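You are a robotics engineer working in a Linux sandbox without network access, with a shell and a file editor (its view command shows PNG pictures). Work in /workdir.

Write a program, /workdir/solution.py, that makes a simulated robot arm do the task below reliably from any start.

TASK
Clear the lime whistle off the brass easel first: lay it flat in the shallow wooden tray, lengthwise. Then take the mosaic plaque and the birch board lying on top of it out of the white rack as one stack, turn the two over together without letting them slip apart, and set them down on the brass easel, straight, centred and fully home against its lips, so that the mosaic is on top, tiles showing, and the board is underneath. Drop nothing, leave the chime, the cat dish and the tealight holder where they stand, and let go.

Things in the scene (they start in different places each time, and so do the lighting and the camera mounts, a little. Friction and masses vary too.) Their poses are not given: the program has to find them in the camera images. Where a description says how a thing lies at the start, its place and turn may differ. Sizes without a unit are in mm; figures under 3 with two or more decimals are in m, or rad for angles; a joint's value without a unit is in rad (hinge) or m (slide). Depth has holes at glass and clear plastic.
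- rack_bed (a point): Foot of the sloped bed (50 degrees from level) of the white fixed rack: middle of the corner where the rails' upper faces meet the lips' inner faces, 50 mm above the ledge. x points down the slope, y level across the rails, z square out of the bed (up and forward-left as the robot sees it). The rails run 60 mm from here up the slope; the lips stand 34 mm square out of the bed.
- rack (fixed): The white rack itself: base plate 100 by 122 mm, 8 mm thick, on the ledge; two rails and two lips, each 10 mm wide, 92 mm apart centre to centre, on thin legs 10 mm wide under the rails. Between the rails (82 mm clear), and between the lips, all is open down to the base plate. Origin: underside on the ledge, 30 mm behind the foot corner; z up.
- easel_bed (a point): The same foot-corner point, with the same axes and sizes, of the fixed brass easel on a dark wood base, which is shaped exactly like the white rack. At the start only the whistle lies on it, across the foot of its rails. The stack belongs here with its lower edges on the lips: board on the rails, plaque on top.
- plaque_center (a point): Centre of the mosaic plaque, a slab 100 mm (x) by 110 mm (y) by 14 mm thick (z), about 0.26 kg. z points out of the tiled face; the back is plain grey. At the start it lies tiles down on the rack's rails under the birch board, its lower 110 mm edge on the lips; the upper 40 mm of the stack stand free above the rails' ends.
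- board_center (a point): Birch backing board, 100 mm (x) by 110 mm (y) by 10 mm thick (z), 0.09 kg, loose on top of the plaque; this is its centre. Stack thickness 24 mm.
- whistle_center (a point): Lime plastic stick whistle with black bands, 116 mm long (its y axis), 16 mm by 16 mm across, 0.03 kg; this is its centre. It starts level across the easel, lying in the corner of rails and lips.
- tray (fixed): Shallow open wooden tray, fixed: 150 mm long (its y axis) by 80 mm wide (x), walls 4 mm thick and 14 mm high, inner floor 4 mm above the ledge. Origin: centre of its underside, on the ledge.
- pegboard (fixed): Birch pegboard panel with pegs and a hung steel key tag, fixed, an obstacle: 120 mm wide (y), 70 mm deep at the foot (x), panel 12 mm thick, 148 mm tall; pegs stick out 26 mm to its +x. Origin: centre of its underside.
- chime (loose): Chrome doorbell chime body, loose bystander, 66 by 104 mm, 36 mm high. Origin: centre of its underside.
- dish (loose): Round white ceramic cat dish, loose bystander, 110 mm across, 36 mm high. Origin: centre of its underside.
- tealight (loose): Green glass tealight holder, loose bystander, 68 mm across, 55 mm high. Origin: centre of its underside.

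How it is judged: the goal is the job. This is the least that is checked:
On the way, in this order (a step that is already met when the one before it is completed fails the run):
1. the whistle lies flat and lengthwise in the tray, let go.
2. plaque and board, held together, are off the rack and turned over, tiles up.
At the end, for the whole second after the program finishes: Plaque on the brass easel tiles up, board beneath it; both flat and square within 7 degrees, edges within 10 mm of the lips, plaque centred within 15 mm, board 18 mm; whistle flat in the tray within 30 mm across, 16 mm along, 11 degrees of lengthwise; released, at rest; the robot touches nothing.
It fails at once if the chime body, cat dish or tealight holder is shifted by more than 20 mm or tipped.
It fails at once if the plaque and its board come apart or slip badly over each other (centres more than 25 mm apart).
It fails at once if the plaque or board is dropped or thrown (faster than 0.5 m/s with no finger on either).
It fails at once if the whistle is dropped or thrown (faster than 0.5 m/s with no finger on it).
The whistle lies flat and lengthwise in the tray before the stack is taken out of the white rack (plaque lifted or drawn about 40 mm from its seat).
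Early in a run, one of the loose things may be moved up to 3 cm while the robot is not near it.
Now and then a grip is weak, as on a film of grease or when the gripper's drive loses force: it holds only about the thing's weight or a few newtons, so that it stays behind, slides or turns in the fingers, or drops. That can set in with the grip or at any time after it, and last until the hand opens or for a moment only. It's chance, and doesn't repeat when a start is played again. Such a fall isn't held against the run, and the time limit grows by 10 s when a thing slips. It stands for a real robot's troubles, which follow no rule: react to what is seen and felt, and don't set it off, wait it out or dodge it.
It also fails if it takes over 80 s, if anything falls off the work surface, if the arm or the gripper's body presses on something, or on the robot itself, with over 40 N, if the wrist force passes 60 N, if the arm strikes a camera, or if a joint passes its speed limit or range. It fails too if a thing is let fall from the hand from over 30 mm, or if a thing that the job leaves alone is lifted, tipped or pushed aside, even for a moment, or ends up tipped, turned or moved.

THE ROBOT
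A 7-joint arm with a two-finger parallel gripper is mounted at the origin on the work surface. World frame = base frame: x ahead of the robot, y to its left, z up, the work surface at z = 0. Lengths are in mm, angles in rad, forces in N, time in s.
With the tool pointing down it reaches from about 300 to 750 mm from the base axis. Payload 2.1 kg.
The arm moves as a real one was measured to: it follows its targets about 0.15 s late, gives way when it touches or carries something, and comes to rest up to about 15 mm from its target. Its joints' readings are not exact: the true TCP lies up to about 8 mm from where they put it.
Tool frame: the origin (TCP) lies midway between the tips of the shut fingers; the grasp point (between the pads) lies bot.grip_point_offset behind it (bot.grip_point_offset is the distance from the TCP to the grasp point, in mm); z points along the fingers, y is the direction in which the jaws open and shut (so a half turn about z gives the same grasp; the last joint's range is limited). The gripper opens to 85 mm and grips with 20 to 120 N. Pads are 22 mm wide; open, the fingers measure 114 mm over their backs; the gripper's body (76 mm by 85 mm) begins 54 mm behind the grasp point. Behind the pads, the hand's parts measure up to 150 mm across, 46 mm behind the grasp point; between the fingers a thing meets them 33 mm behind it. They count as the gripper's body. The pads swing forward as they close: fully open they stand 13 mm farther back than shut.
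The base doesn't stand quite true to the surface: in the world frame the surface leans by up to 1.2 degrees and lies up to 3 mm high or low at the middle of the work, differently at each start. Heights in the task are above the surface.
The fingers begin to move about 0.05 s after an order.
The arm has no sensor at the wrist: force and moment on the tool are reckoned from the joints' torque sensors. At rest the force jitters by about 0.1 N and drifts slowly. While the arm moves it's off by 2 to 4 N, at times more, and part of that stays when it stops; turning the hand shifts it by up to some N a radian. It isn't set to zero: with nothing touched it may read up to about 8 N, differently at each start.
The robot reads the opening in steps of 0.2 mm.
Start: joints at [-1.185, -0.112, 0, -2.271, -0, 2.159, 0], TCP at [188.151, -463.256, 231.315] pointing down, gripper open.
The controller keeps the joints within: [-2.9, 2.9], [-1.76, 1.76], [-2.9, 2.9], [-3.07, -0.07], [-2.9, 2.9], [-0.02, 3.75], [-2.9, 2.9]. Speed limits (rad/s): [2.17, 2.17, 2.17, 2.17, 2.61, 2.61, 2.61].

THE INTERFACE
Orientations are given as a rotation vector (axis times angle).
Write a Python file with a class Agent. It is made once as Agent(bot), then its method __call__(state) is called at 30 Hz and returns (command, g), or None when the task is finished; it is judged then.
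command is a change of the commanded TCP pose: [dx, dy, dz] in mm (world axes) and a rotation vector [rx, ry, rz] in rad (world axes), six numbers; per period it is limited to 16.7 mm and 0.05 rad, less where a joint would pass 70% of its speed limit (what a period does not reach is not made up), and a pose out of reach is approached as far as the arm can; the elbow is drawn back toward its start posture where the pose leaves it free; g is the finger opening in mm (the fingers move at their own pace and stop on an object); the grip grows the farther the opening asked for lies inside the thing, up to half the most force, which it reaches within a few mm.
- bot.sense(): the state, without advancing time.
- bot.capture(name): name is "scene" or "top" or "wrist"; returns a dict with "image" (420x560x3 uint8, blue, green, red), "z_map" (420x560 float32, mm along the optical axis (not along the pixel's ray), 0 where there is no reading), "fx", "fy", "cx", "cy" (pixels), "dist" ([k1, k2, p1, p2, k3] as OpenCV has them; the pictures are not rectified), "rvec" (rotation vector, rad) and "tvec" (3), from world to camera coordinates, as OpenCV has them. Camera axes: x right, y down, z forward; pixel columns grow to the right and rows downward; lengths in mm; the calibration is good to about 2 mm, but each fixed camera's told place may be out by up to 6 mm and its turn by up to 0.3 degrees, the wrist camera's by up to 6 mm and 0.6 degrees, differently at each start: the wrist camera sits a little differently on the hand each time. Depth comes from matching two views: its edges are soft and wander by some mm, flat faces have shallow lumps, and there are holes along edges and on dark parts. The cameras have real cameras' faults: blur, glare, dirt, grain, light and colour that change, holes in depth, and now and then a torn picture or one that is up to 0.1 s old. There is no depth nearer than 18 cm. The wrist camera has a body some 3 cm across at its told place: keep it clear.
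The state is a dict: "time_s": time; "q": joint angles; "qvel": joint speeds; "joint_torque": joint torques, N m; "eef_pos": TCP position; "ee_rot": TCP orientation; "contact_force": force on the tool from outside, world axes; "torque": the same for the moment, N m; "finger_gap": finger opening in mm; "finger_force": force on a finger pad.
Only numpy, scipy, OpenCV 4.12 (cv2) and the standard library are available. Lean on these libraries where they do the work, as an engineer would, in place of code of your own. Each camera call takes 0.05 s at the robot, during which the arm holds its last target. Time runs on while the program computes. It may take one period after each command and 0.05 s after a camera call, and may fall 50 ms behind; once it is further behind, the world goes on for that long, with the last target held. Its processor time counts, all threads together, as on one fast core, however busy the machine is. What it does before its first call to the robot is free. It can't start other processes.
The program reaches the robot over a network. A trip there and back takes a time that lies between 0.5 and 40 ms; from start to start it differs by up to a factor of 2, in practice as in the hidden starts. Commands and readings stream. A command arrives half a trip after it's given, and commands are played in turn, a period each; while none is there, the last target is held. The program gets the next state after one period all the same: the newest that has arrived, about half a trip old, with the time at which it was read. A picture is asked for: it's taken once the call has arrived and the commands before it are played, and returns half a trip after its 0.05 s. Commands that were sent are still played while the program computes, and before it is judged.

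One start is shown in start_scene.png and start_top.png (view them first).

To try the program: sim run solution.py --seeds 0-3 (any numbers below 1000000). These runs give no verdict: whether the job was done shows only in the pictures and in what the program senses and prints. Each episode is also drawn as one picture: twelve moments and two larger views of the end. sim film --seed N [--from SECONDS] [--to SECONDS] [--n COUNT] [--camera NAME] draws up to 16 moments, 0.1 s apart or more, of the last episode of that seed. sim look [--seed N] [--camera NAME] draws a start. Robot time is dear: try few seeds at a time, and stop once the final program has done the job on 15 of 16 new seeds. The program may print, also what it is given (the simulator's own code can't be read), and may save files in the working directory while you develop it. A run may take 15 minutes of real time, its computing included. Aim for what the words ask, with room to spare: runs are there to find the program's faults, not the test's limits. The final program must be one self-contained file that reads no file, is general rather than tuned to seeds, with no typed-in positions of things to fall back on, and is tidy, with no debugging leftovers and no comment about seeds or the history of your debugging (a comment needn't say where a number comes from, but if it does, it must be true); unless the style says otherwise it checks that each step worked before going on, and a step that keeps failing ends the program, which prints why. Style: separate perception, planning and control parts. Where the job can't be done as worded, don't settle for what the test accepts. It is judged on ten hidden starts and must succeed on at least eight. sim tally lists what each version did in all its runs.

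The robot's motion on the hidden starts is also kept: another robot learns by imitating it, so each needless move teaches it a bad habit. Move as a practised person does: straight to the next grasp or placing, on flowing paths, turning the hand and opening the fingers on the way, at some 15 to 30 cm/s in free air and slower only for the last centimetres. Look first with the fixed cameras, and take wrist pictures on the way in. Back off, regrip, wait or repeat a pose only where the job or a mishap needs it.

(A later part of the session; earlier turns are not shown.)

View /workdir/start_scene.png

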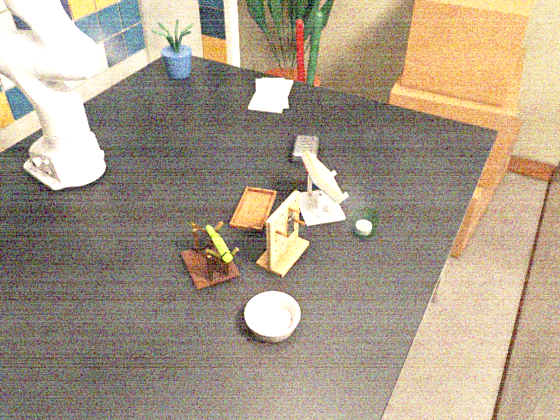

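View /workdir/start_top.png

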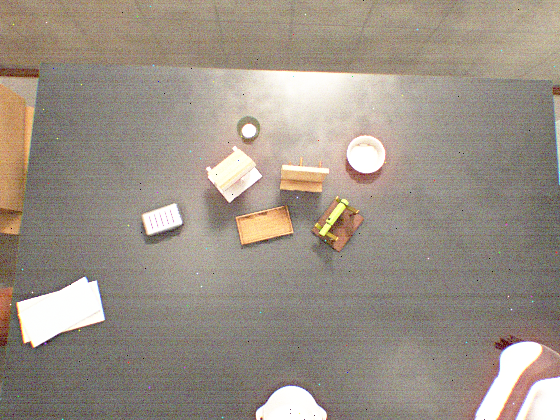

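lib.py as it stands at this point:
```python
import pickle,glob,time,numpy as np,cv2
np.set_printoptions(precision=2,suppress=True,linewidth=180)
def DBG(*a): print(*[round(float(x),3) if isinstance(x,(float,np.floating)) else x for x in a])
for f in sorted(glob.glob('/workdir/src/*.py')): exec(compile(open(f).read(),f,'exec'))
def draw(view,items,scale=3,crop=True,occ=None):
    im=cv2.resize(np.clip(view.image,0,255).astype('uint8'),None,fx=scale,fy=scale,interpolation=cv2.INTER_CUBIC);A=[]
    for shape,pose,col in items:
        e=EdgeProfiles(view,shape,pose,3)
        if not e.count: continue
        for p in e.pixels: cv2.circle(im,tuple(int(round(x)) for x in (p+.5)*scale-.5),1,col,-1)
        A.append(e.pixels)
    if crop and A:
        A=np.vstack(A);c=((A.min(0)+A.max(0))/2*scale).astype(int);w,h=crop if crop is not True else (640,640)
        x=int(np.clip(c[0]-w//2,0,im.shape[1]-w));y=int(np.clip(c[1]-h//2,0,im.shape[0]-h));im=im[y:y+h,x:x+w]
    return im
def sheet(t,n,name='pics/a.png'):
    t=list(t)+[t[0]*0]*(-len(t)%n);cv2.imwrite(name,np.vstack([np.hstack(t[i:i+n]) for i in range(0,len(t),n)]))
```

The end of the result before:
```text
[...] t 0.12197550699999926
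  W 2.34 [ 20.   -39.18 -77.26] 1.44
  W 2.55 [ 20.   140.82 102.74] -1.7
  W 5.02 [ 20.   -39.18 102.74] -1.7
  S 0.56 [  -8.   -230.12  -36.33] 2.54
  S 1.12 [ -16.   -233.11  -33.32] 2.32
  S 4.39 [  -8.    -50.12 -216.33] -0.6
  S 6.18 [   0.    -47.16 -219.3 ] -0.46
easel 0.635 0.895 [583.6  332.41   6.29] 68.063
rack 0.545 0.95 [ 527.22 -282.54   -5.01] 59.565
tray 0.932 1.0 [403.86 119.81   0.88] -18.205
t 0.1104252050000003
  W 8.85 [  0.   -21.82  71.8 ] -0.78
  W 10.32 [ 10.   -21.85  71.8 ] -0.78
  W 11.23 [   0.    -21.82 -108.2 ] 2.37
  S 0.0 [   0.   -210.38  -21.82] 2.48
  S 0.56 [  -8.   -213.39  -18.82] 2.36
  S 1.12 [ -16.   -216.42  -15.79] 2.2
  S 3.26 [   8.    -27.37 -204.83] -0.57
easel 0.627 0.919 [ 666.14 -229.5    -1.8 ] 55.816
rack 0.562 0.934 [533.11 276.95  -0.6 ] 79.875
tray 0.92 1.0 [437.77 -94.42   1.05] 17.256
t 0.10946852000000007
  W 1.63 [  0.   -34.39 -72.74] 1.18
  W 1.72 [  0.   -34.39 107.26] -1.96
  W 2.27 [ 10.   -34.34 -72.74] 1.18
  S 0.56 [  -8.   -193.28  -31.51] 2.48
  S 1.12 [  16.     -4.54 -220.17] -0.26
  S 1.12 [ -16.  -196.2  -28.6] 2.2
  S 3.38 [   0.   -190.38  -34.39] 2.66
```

```bash
cd /workdir; cat > t5.py <<'E'
from lib import *
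D=[pickle.load(open(f,'rb')) for f in sorted(glob.glob('data/c*.pkl'))];t=[]
for d in D:
    L=Layout(d['top'],d['scene']);im=np.zeros((500,700,3),'uint8')
    for x,y,z in L.clutter.data:cv2.circle(im,(int(350-y*.6),int(600-x*.6)),1,(255,int(z*1.5),0),-1)
    for T,s in list(L.stands())+[(L.tray,TRAY)]:
        for x,y,z in transform(T,s.edges[:,0]):cv2.circle(im,(int(350-y*.6),int(600-x*.6)),0,(0,255,255),-1)
    t.append(im)
sheet(t,3)
E
OMP_NUM_THREADS=1 python3 t5.py >/dev/null
```

View /workdir/pics/a.png

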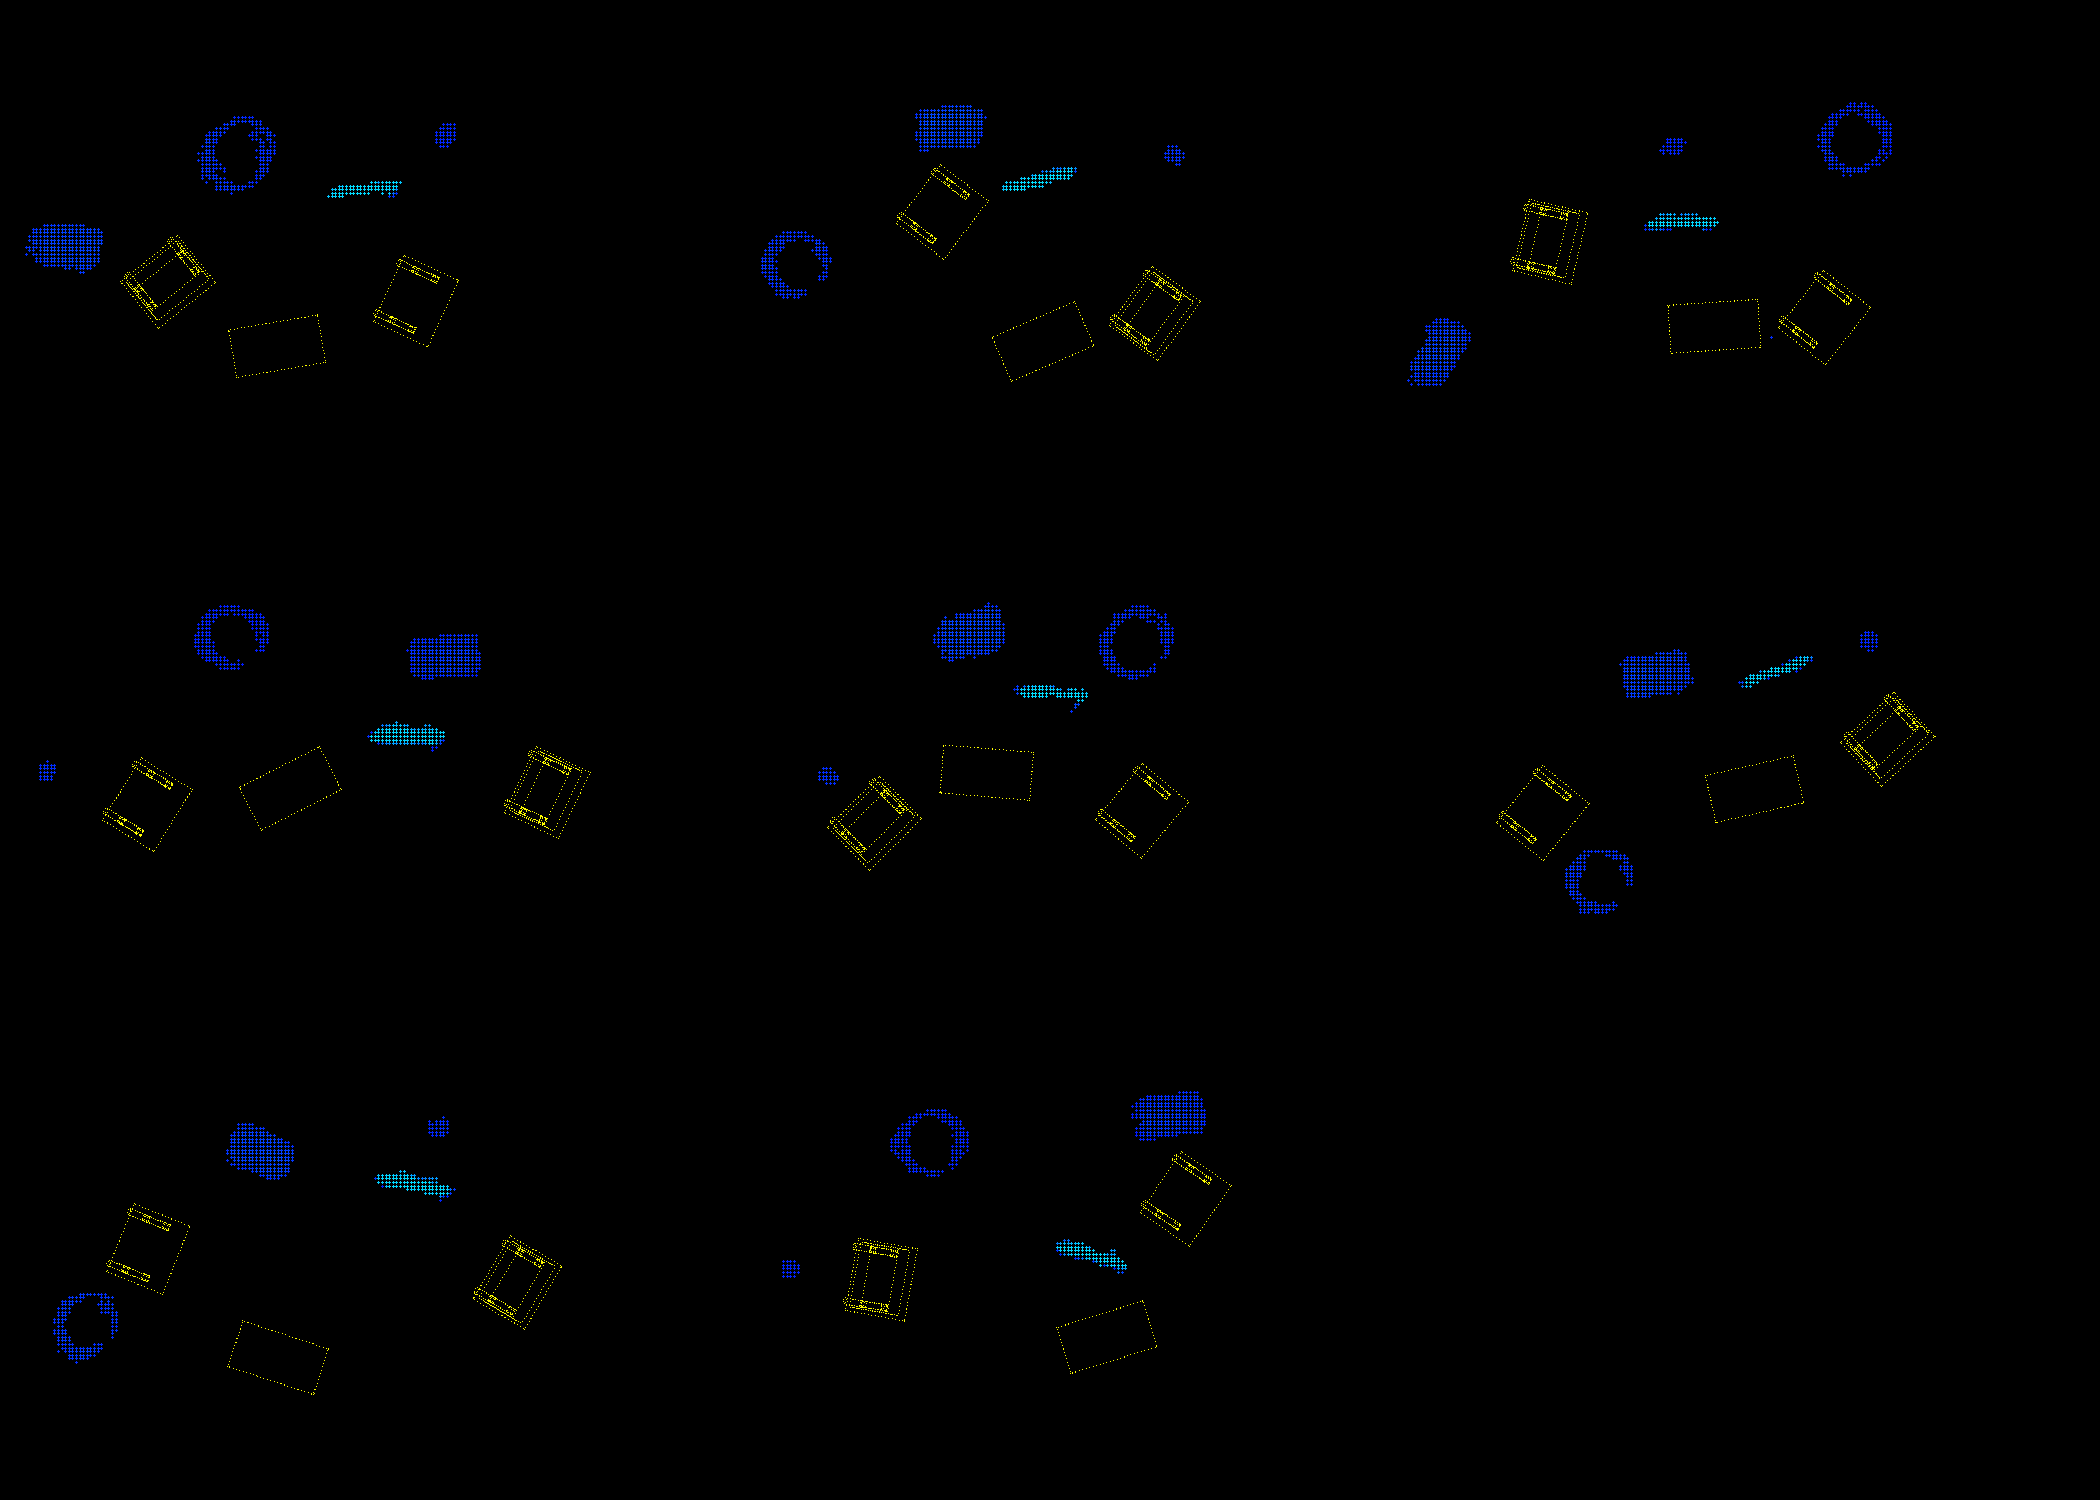

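```bash
cd /workdir; cat >> src/b_perc.py <<'E'


class WristCamera:
    """Takes wrist pictures, and corrects the camera's told place by where it sees the pads."""

    def __init__(self, bot):
        self.bot = bot
        self.mount = None
        self.pad_offsets = []

    def look(self, calibrate=False):
        shot = self.bot.capture("wrist")
        state = self.bot.sense()
        view = View(shot)
        if self.mount is None:      # the first picture is taken at rest
            self.mount = inverse(frame(state["eef_pos"], state["ee_rot"])) @ view.pose
        tool = view.pose @ inverse(self.mount)
        if calibrate:
            self._measure_pads(view, tool, state["finger_gap"])
        if self.pad_offsets:
            offset, support = np.hsplit(np.array(self.pad_offsets), [3])
            agreement = np.exp(-((offset[:, None] - offset) ** 2).sum(2) / 8) @ support
            weight = (support * agreement)[:, 0] ** 2
            view.pose = tool @ frame(-np.average(offset, 0, weight)) @ self.mount
        view.hand = tool, Shape(hand_boxes(state["finger_gap"]))
        return view

    def _measure_pads(self, view, tool, gap):
        pads = Shape(pad_boxes(gap), 2.5)
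        pads.edges = pads.edges[pads.edges[:, 0, 2] > pads.edges[:, 0, 2].max() - 31]
        seen, support = fit_shape(view, pads, tool, (6, 6, 6, 0, 0, 0), use_depth=False)
        offset = (inverse(tool) @ seen)[:3, 3]
        DBG("pads", gap, offset, support)
        if support > 0.4 and np.linalg.norm(offset) < 10:
            self.pad_offsets.append(np.r_[offset, support])


def measure_fixture(view, shape, pose, leeway=14.0):
    """A fixture's frame as the wrist camera sees it, or None if the picture does not bear it out."""
    view.surface = fit_surface(view.cloud(8), pose)
    seen, support = fit_shape(view, shape, view.surface, (leeway, leeway, 1.5, 0.005, 0.005, 0.06),
                              use_depth=shape is not TRAY)
    DBG("fixture", seen[:3, 3], np.degrees(heading(seen)), "moved", seen[:3, 3] - pose[:3, 3], support)
    return seen if support > 0.5 else None


def measure_thing(view, shape, pose, leeway, scenery=()):
    """A loose thing's frame near `pose`, by its edges, and the share of them that is seen."""
    occluder = Shape([(inverse(pose) @ T, half) for T, half in scenery]
                     + [(inverse(T), half) for T, half in zip(shape.to_box, shape.half)])
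    seen, support = fit_shape(view, shape, pose, leeway, occluder, use_depth=False)
    DBG("thing", (inverse(pose) @ seen)[:3, 3], np.degrees(rotvec_of(inverse(pose) @ seen)), support)
    return seen, support
E
cat > src/d_ctrl.py <<'E'


# ======================================================================================
# Control
# ======================================================================================

class Arm:
    """Plays strokes, and offsets its commands by the error that the arm's friction and load leave."""
    DELAY, LAG = 0.07, 0.06     # the arm follows after a delay and two lags, in s
    CORRECTION_TIME = 0.22

    def __init__(self, state):
        self.state = state
        self.pose = pose_of(self.tool)              # where the arm is meant to be now
        self.steps = np.zeros((0, 6))
        self.opening = 85.0
        self.correcting = True
        self.offset = np.zeros(6)
        self.command = self.pose.copy()
        self.sent = deque([(-np.inf, self.command)], maxlen=20)
        self.expected = [self.command.copy(), self.command.copy()]
        self.forces = deque([state["contact_force"]], maxlen=3)

    @property
    def tool(self):
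        return frame(self.state["eef_pos"], self.state["ee_rot"])

    @property
    def measured(self):
        return pose_of(self.tool, self.pose[5])

    @property
    def goal(self):
        return self.pose + self.steps.sum(0)

    @property
    def force(self):
        return np.mean(self.forces, 0)

    @property
    def moving(self):
        return len(self.steps) > 0

    def distance_left(self):
        return np.linalg.norm(self.steps[:, :3], axis=1).sum()

    def is_near(self, distance, angle):
        error = self.goal - self.measured
        return np.linalg.norm(error[:3]) < distance and np.linalg.norm(error[3:]) < angle

    def add(self, steps, delay=0):
        self.steps = overlay((0, self.steps), (max(delay, 0), steps))

    def aim(self, tool):
        """Bend the rest of the motion so that it ends at a tool frame."""
        self.add(stroke(pose_of(tool, self.goal[5]) - self.goal, 120, 0.35))

    def brake(self):
        self.steps = self.steps[:6] * np.linspace(0.85, 0.1, 6)[:len(self.steps), None]

    def unload(self):
        """Stop, and stop pressing: stay where the arm is."""
        self.steps = np.zeros((0, 6))
        self.add(stroke(self.measured - self.pose, 100, 0.15))

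    def update(self, state):
        before, now = self.state["time_s"], state["time_s"]
        self.state = state
        self.forces.append(state["contact_force"])
        if now <= before:
            return
        times, dt = np.linspace(before, now, int(min(now - before, 0.5) / 0.008) + 2, retstep=True)
        for t in times[1:]:
            target = next((pose for when, pose in reversed(self.sent) if when <= t - self.DELAY),
                          self.sent[0][1])
            for stage in self.expected:
                stage += (target - stage) * (1 - np.exp(-dt / self.LAG))
                target = stage
        if self.correcting:
            share = 1 - np.exp(-min(now - before, 0.07) / self.CORRECTION_TIME)
            limit = np.array([30, 30, 30, 0.2, 0.2, 0.4])
            error = np.clip(self.expected[1] - self.measured, -limit, limit)
            self.offset += share * (error - self.offset)

    def next_command(self):
        if self.moving:
            self.pose, self.steps = self.pose + self.steps[0], self.steps[1:]
        change = self.pose + self.offset - self.command
        change /= max(np.linalg.norm(change[:3]) / 16, np.linalg.norm(change[3:]) / 0.049, 1)
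        turn = rotvec_of(frame_of(self.command + change) @ inverse(frame_of(self.command)))
        self.command = self.command + change
        self.sent.append((self.state["time_s"], self.command))
        return np.r_[change[:3], turn], self.opening
E
cat > src/e_agent.py <<'E'


# ======================================================================================
# The job
# ======================================================================================

class Agent:
    def __init__(self, bot):
        self.bot = bot
        self.camera = WristCamera(bot)
        self.arm = self.layout = self.planner = None
        self.job = self._job()

    def __call__(self, state):
        if self.arm is None:
            self.arm = Arm(state)
        self.arm.update(state)
        try:
            next(self.job)
        except StopIteration:
            return None
        except StepFailed as reason:
            print(f"Stopped: {reason}.")
            return None
        self.arm.update(self.bot.sense())
        return self.arm.next_command()

    def _run(self, until=lambda: False):
        while self.arm.moving and not until():
            yield

    def _within(self, distance):
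        yield from self._run(lambda: self.arm.distance_left() < distance)

    def _wait(self, seconds, until=lambda: False):
        for _ in range(round(seconds * RATE)):
            if until():
                return
            yield

    def _go(self, goal, leave, approach, load=np.zeros((0, 4))):
        arm = self.arm
        arm.correcting = True
        arm.add(self.planner.path(arm.state["q"], arm.goal, goal, leave, approach, load))

    def _close(self, thickness):
        arm = self.arm
        yield from self._run()
        yield from self._wait(0.6, lambda: arm.is_near(2.0, 0.025))
        DBG("close", arm.state["time_s"], arm.goal - arm.measured)
        arm.correcting = False
        arm.opening = thickness - 9
        yield from self._wait(1.0, lambda: arm.state["finger_force"] > 35)
        yield from self._wait(0.1)
        DBG("closed", arm.state["time_s"], arm.state["finger_gap"], arm.state["finger_force"], arm.goal - arm.measured)

    def _job(self):
        arm, bot = self.arm, self.bot
        self.camera.look(calibrate=True)
        layout = self.layout = Layout([bot.capture("top") for _ in range(3)], [bot.capture("scene")])
        planner = self.planner = Planner(layout, arm.state["q"])
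        q = arm.state["q"]
        whistle = layout.easel @ WHISTLE_SEAT
        w, s = min(itertools.product(planner.whistle_choices(q, whistle, np.radians([0, 10, 20]), 0),
                                     planner.stack_choices(q)),
                   key=lambda p: p[0][0] + p[1][0] + abs(p[0][4] - p[1][4]))
        DBG(w, s)
        _, pitch, take, put, _ = w
        hold = inverse(whistle) @ frame_of(take)
        self._go(take, np.zeros(3), 80 * frame_of(take)[:3, 2])
        arm.opening = 44.0
        for d in (170, 90):
            yield from self._within(d)
            view = self.camera.look(calibrate=True)
            seen = measure_fixture(view, LOADED_EASEL, layout.easel)
            if seen is not None:
                layout.easel = seen
            whistle, _ = measure_thing(view, WHISTLE, layout.easel @ WHISTLE_SEAT, (1, 8, 1, 0, 0, 0))
            arm.aim(whistle @ hold)
        yield from self._close(WHISTLE_THICKNESS)

        tray_hold = inverse(layout.tray) @ frame_of(put)
        self._go(put + shifted(6 * UP), 60 * unit(UP - 0.5 * arm.tool[:3, 2]), -60 * UP,
                 load_balls(inverse(hold), (0, 50), 11))
        yield from self._wait(0.7)
        self.camera.look()
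        for d in (130, 60):
            yield from self._within(d)
            seen = measure_fixture(self.camera.look(), TRAY, layout.tray)
            if seen is not None:
                layout.tray = seen
            arm.aim(frame(6 * UP) @ layout.tray @ tray_hold)
        yield from self._within(4)
        yield from self._touch(-UP, 12, 5)
        arm.opening = 30.0
        yield from self._wait(0.6, lambda: arm.state["finger_gap"] > 24)

        _, skew, take, put, _ = s
        hold = inverse(layout.rack @ STACK_SEAT) @ frame_of(take)
        self._go(take, 70 * UP, 90 * (layout.rack @ BED)[:3, 0])
        yield from self._wait(0.6)
        measure_thing(self.camera.look(), WHISTLE, layout.tray @ IN_TRAY, (1, 12, 12, 0.1, 0, 0))
        arm.opening = 56.0
        for d in (190, 110):
            yield from self._within(d)
            view = self.camera.look(calibrate=True)
            seen = measure_fixture(view, LOADED_RACK, layout.rack)
            if seen is not None:
                layout.rack = seen
            stack, _ = measure_thing(view, STACK, layout.rack @ STACK_SEAT, (2, 8, 2, 0, 0, 0.02))
            arm.aim(stack @ hold)
        yield from self._close(STACK_THICKNESS)
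        held = inverse(arm.tool) @ stack
        held[1, 3] = 0
        DBG("held", (hold @ held)[:3, 3], np.degrees(rotvec_of(hold @ held)))
        held = inverse(hold)
        view = self.camera.look()
        measure_thing(view, STACK, view.hand[0] @ held, (8, 8, 1, 0, 0, 0.1))

        layout.rack_loaded = False
        bed = layout.easel @ BED
        seat = layout.easel @ STACK_SEAT @ frame((-6, 0, 1)) @ TURNED_OVER
        self._go(pose_of(seat @ inverse(held), put[5]), (layout.rack @ BED)[:3, :3] @ (-60, 0, 25),
                 -65 * UP, load_balls(held, (42, 47), 14))
        yield from self._wait(0.5)
        view = self.camera.look()
        measure_thing(view, STACK, view.hand[0] @ held, (8, 8, 1, 0, 0, 0.1))
        for d in (400, 130, 60):
            yield from self._within(d)
            view = self.camera.look()
            measure_thing(view, STACK, view.hand[0] @ held, (8, 8, 1, 0, 0, 0.1))
        yield from self._within(4)
        yield from self._touch(unit(bed[:3, :3] @ (1, 0, -0.3)), 18, 7)
        view = self.camera.look()
        DBG("seat", (inverse(layout.easel @ STACK_SEAT) @ arm.tool @ held)[:3, 3])
        arm.opening = 56.0
        yield from self._wait(0.6, lambda: arm.state["finger_gap"] > 45)
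        arm.correcting = True
        arm.add(stroke(shifted(bed[:3, :3] @ (-100, 0, 12)), 180, 0.5))
        yield from self._run()
        view = self.camera.look()
        seen = measure_fixture(view, LOADED_RACK, layout.easel)
        measure_thing(view, STACK, layout.easel @ STACK_SEAT, (8, 12, 2, 0, 0, 0.1))

    def _touch(self, direction, distance, limit):
        arm = self.arm
        arm.add(stroke(shifted(distance * direction), 25, 0.25))
        arm.correcting = False
        base = arm.force
        start = arm.measured
        for i in range(len(arm.steps) + 6):
            push = (base - arm.force) @ direction
            DBG("touch", push, (arm.measured - start)[:3] @ direction, (arm.expected[1] - start - arm.offset)[:3] @ direction, arm.force - base)
            if push > limit:
                break
            yield
        arm.unload()
E
cat > mk.py <<'E'
"""Builds solution.py (debug lines stripped) and dev.py (logging) from src/."""
import glob,re,sys
s=''.join(open(f).read() for f in sorted(glob.glob('/workdir/src/*.py')))
open('/workdir/solution.py','w').write(re.sub(r'(?m)^ *DBG\(.*\n','',s))
open('/workdir/dev.py','w').write(s+'''
import pickle,time,os
np.set_printoptions(precision=2,suppress=True,linewidth=200)
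_now=[0.0];_txt=[]
def DBG(*a): _txt.append('%.2f '%_now[0]+' '.join(str(round(float(x),2) if isinstance(x,(float,np.floating)) else x) for x in a))
_Agent=Agent
class _Bot:
    def __init__(s,b): s.b=b;s.pics=[];s.grip_point_offset=b.grip_point_offset
    def sense(s): return s.b.sense()
    def capture(s,n):
        c=s.b.capture(n);s.pics.append((n,c,s.b.sense()));return c
class Agent(_Agent):
    def __init__(s,bot):
        super().__init__(_Bot(bot));s.log=[];s.views=[]
        look=s.camera.look
        def wrapped(*a,**k):
            v=look(*a,**k);s.views.append((len(s.bot.pics)-1,v.pose,v.hand[0]));return v
        s.camera.look=wrapped
    def __call__(s,st):
        _now[0]=st['time_s']
        try: r=super().__call__(st)
        except Exception:
            import traceback;print(traceback.format_exc());r=None
        if r is not None and 'FAULT' in globals(): r=FAULT(s,st,r)
        s.log.append((st,s.arm.pose.copy(),s.arm.offset.copy(),s.arm.opening))
        if r is None or st['time_s']>79:
            L=s.layout;tag='%d_%d'%tuple(L.tray[:2,3]) if L else 'x';name='/workdir/data/r%d_%s'%(time.time(),tag)
            pickle.dump(dict(log=s.log,pics=s.bot.pics,views=s.views,layout=L and (L.easel,L.rack,L.tray)),open(name+'.pkl','wb'))
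            open(name+'.txt','w').write('\\n'.join(_txt)+'\\n');print(name);return None
        return r
'''+(open(sys.argv[1]).read() if len(sys.argv)>1 else ''))
E
python3 mk.py; sim run dev.py --seeds 0-0; cat $(ls data/r*.txt|tail -1)
```

```text
seed 0: ran (21.74 s, 0.96 s of it while the program computed)
  peaks (forces smoothed over 0.04 s; joint_speed as a share of its limit): {'wrist_N': 12.94, 'joint_speed': 0.41}
  printed:
    /workdir/data/r1799215509_426_119
seed 0 drawn, picture: /workdir/pics/film_10_0.png
1 run
0.00 pads 85.38 [ 3.76 -1.67 -2.63] 0.84
0.00 easel 0.61 0.91 [ 496.49 -113.62   -1.46] 65.21
0.00 rack 0.65 0.92 [526.53 300.51   3.93] 38.72
0.00 tray 0.92 1.0 [422.98 121.53   1.93] 9.65
0.00 (np.float64(4.81744353754053), np.float64(0.0), array([511.18, -82.71,  55.6 ,   0.65,  -0.29,  -0.44]), array([422.99, 121.45,   7.93,   0.01,   0.  ,   1.74]), np.float64(-1.28942942950019)) (np.float64(1.117010721276371), np.float64(0.2792526803190927), array([523.94, 303.59, 107.68,   0.67,  -0.34,  -0.8 ]), array([ 501.58, -116.55,  102.2 ,    0.5 ,   -0.56,   -3.68]), np.float64(-0.31288035903913364))
0.00 path [(0.0, 0, np.float64(0.22040582362718258))]
2.85 pads 44.04 [ 4.01 -1.73 -3.43] 0.95
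2.85 fixture [ 491.76 -121.26    0.01] 66.77 moved [-4.73 -7.64  1.47] 0.76
2.85 thing [-0.04 -1.33 -0.32] [-0. -0.  0.] 0.79
3.25 pads 44.04 [ 3.99 -1.75 -1.39] 0.89
3.25 fixture [ 493.61 -122.63    0.94] 66.83 moved [ 1.85 -1.37  0.93] 0.8
3.25 thing [ 0.02 -1.41  0.04] [-0. -0.  0.] 0.73
4.47 close 4.47 [ 0.14  1.55  0.43 -0.    0.   -0.  ]
4.87 closed 4.87 14.31 62.76 [-2.99  0.46 -2.17 -0.    0.01  0.  ]
4.87 path [(0.0, 0, np.float64(0.33105614040019904))]
6.90 fixture [425.48 112.47   2.14] 11.11 moved [ 2.5  -9.06  0.21] 0.68
7.53 fixture [426.4  119.97   5.83] 10.24 moved [0.92 7.5  3.69] 0.65
8.26 touch 0.0 0.0 -0.77 [0. 0. 0.]
8.29 touch -0.28 3.99 2.24 [ 0.2  -0.2  -0.28]
8.32 touch 0.02 7.71 4.93 [-0.04 -0.53  0.02]
8.36 touch -0.13 11.08 7.26 [ 0.11 -0.91 -0.13]
8.39 touch -0.79 14.02 9.25 [ 0.09 -0.57 -0.79]
8.43 touch -0.94 16.48 10.93 [-0.28 -0.14 -0.94]
8.46 touch -0.91 18.46 12.39 [ 0.05 -0.05 -0.91]
8.49 touch -0.94 19.99 13.66 [ 0.5   0.06 -0.94]
8.53 touch 11.8 21.13 14.81 [-3.03 -1.55 11.8 ]
8.69 path [(0.0, 0, np.float64(0.2800537003729692))]
9.29 thing [  0.1  -12.34   7.11] [-1.52  0.   -0.  ] 0.92
10.46 pads 55.97 [ 4.15 -1.74 -2.96] 0.97
10.46 fixture [523.83 295.99   9.13] 41.11 moved [-2.7  -4.52  5.19] 0.89
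10.46 thing [-0.  0. -0.] [-0. -0.  0.] 0.0
11.49 pads 55.97 [ 4.08 -1.84 -2.86] 0.89
11.49 fixture [527.14 294.6    8.5 ] 40.31 moved [ 3.3  -1.39 -0.62] 0.77
11.49 thing [-1.18  0.63 -0.4 ] [0.   0.   0.05] 0.9
13.66 close 13.66 [-3.52 -0.94  2.33  0.    0.    0.  ]
14.06 closed 14.06 23.37 58.89 [-3.03 -0.15  2.    0.    0.    0.  ]
14.06 held [-3.11  1.82  0.  ] [ 0.02 -0.05  0.26]
14.06 thing [-2.    2.15  0.25] [0.   0.   0.17] 0.97
14.06 path [(0.0, 0, np.float64(0.3953361465447951))]
14.62 thing [-1.66  1.41  0.26] [ 0.    0.   -0.73] 1.0
15.36 thing [-1.63  2.36  0.29] [0.   0.   0.38] 0.91
16.93 thing [-1.81  3.27 -0.11] [ 0.   -0.    1.75] 0.97
17.52 thing [-0.82  1.68 -0.21] [ 0.   -0.    0.17] 1.0
18.19 touch 0.0 0.0 -0.75 [0. 0. 0.]
18.23 touch 0.25 2.83 1.76 [-0.75 -0.79 -0.16]
18.26 touch 0.45 5.43 4.02 [-0.83 -0.99 -0.05]
18.29 touch 0.4 7.79 6.01 [-0.37 -0.84  0.05]
18.32 touch 0.17 9.86 7.72 [ 0.46 -1.19 -0.17]
18.36 touch 0.53 11.63 9.21 [-0.06 -1.81 -0.12]
18.39 touch 0.64 13.13 10.52 [-0.22 -1.61  0.04]
18.43 touch 0.91 14.36 11.69 [-0.12 -1.54  0.38]
18.46 touch 1.4 15.38 12.77 [-0.19 -1.35  0.98]
18.49 touch 1.78 16.18 13.79 [ 0.17 -1.22  1.5 ]
18.52 touch 1.6 16.83 14.74 [ 0.42 -1.33  1.32]
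18.56 touch 1.84 17.45 15.66 [ 0.16 -1.42  1.49]
18.59 touch 1.73 18.02 16.54 [ 0.01 -1.28  1.4 ]
18.62 touch 1.42 18.58 17.4 [ 0.09 -1.11  1.14]
18.66 touch 0.84 19.14 18.25 [-0.16 -0.88  0.55]
18.69 touch 0.9 19.71 19.09 [-0.18 -0.89  0.61]
18.73 touch 2.44 20.29 19.91 [-1.27 -1.27  1.93]
18.76 touch 4.02 20.32 20.74 [-2.45 -1.72  3.25]
18.79 touch 2.82 20.4 21.56 [-1.3  -1.69  2.17]
18.82 touch 4.35 20.45 22.38 [-1.92 -2.22  3.52]
18.86 touch 4.6 20.53 23.2 [-1.89 -2.48  3.71]
18.89 touch 5.56 20.59 24.02 [-1.97 -2.98  4.55]
18.93 touch 6.8 20.61 24.84 [-2.4  -3.28  5.69]
18.96 touch 8.09 20.63 25.66 [-3.29 -3.49  6.84]
18.96 seat [ 1.63 -1.14  1.65]
20.29 fixture [ 495.54 -122.17    1.74] 67.14 moved [1.93 0.46 0.8 ] 0.84
20.29 thing [ 1.99 -5.19 -0.64] [ 0.   -0.   -1.09] 0.94
```

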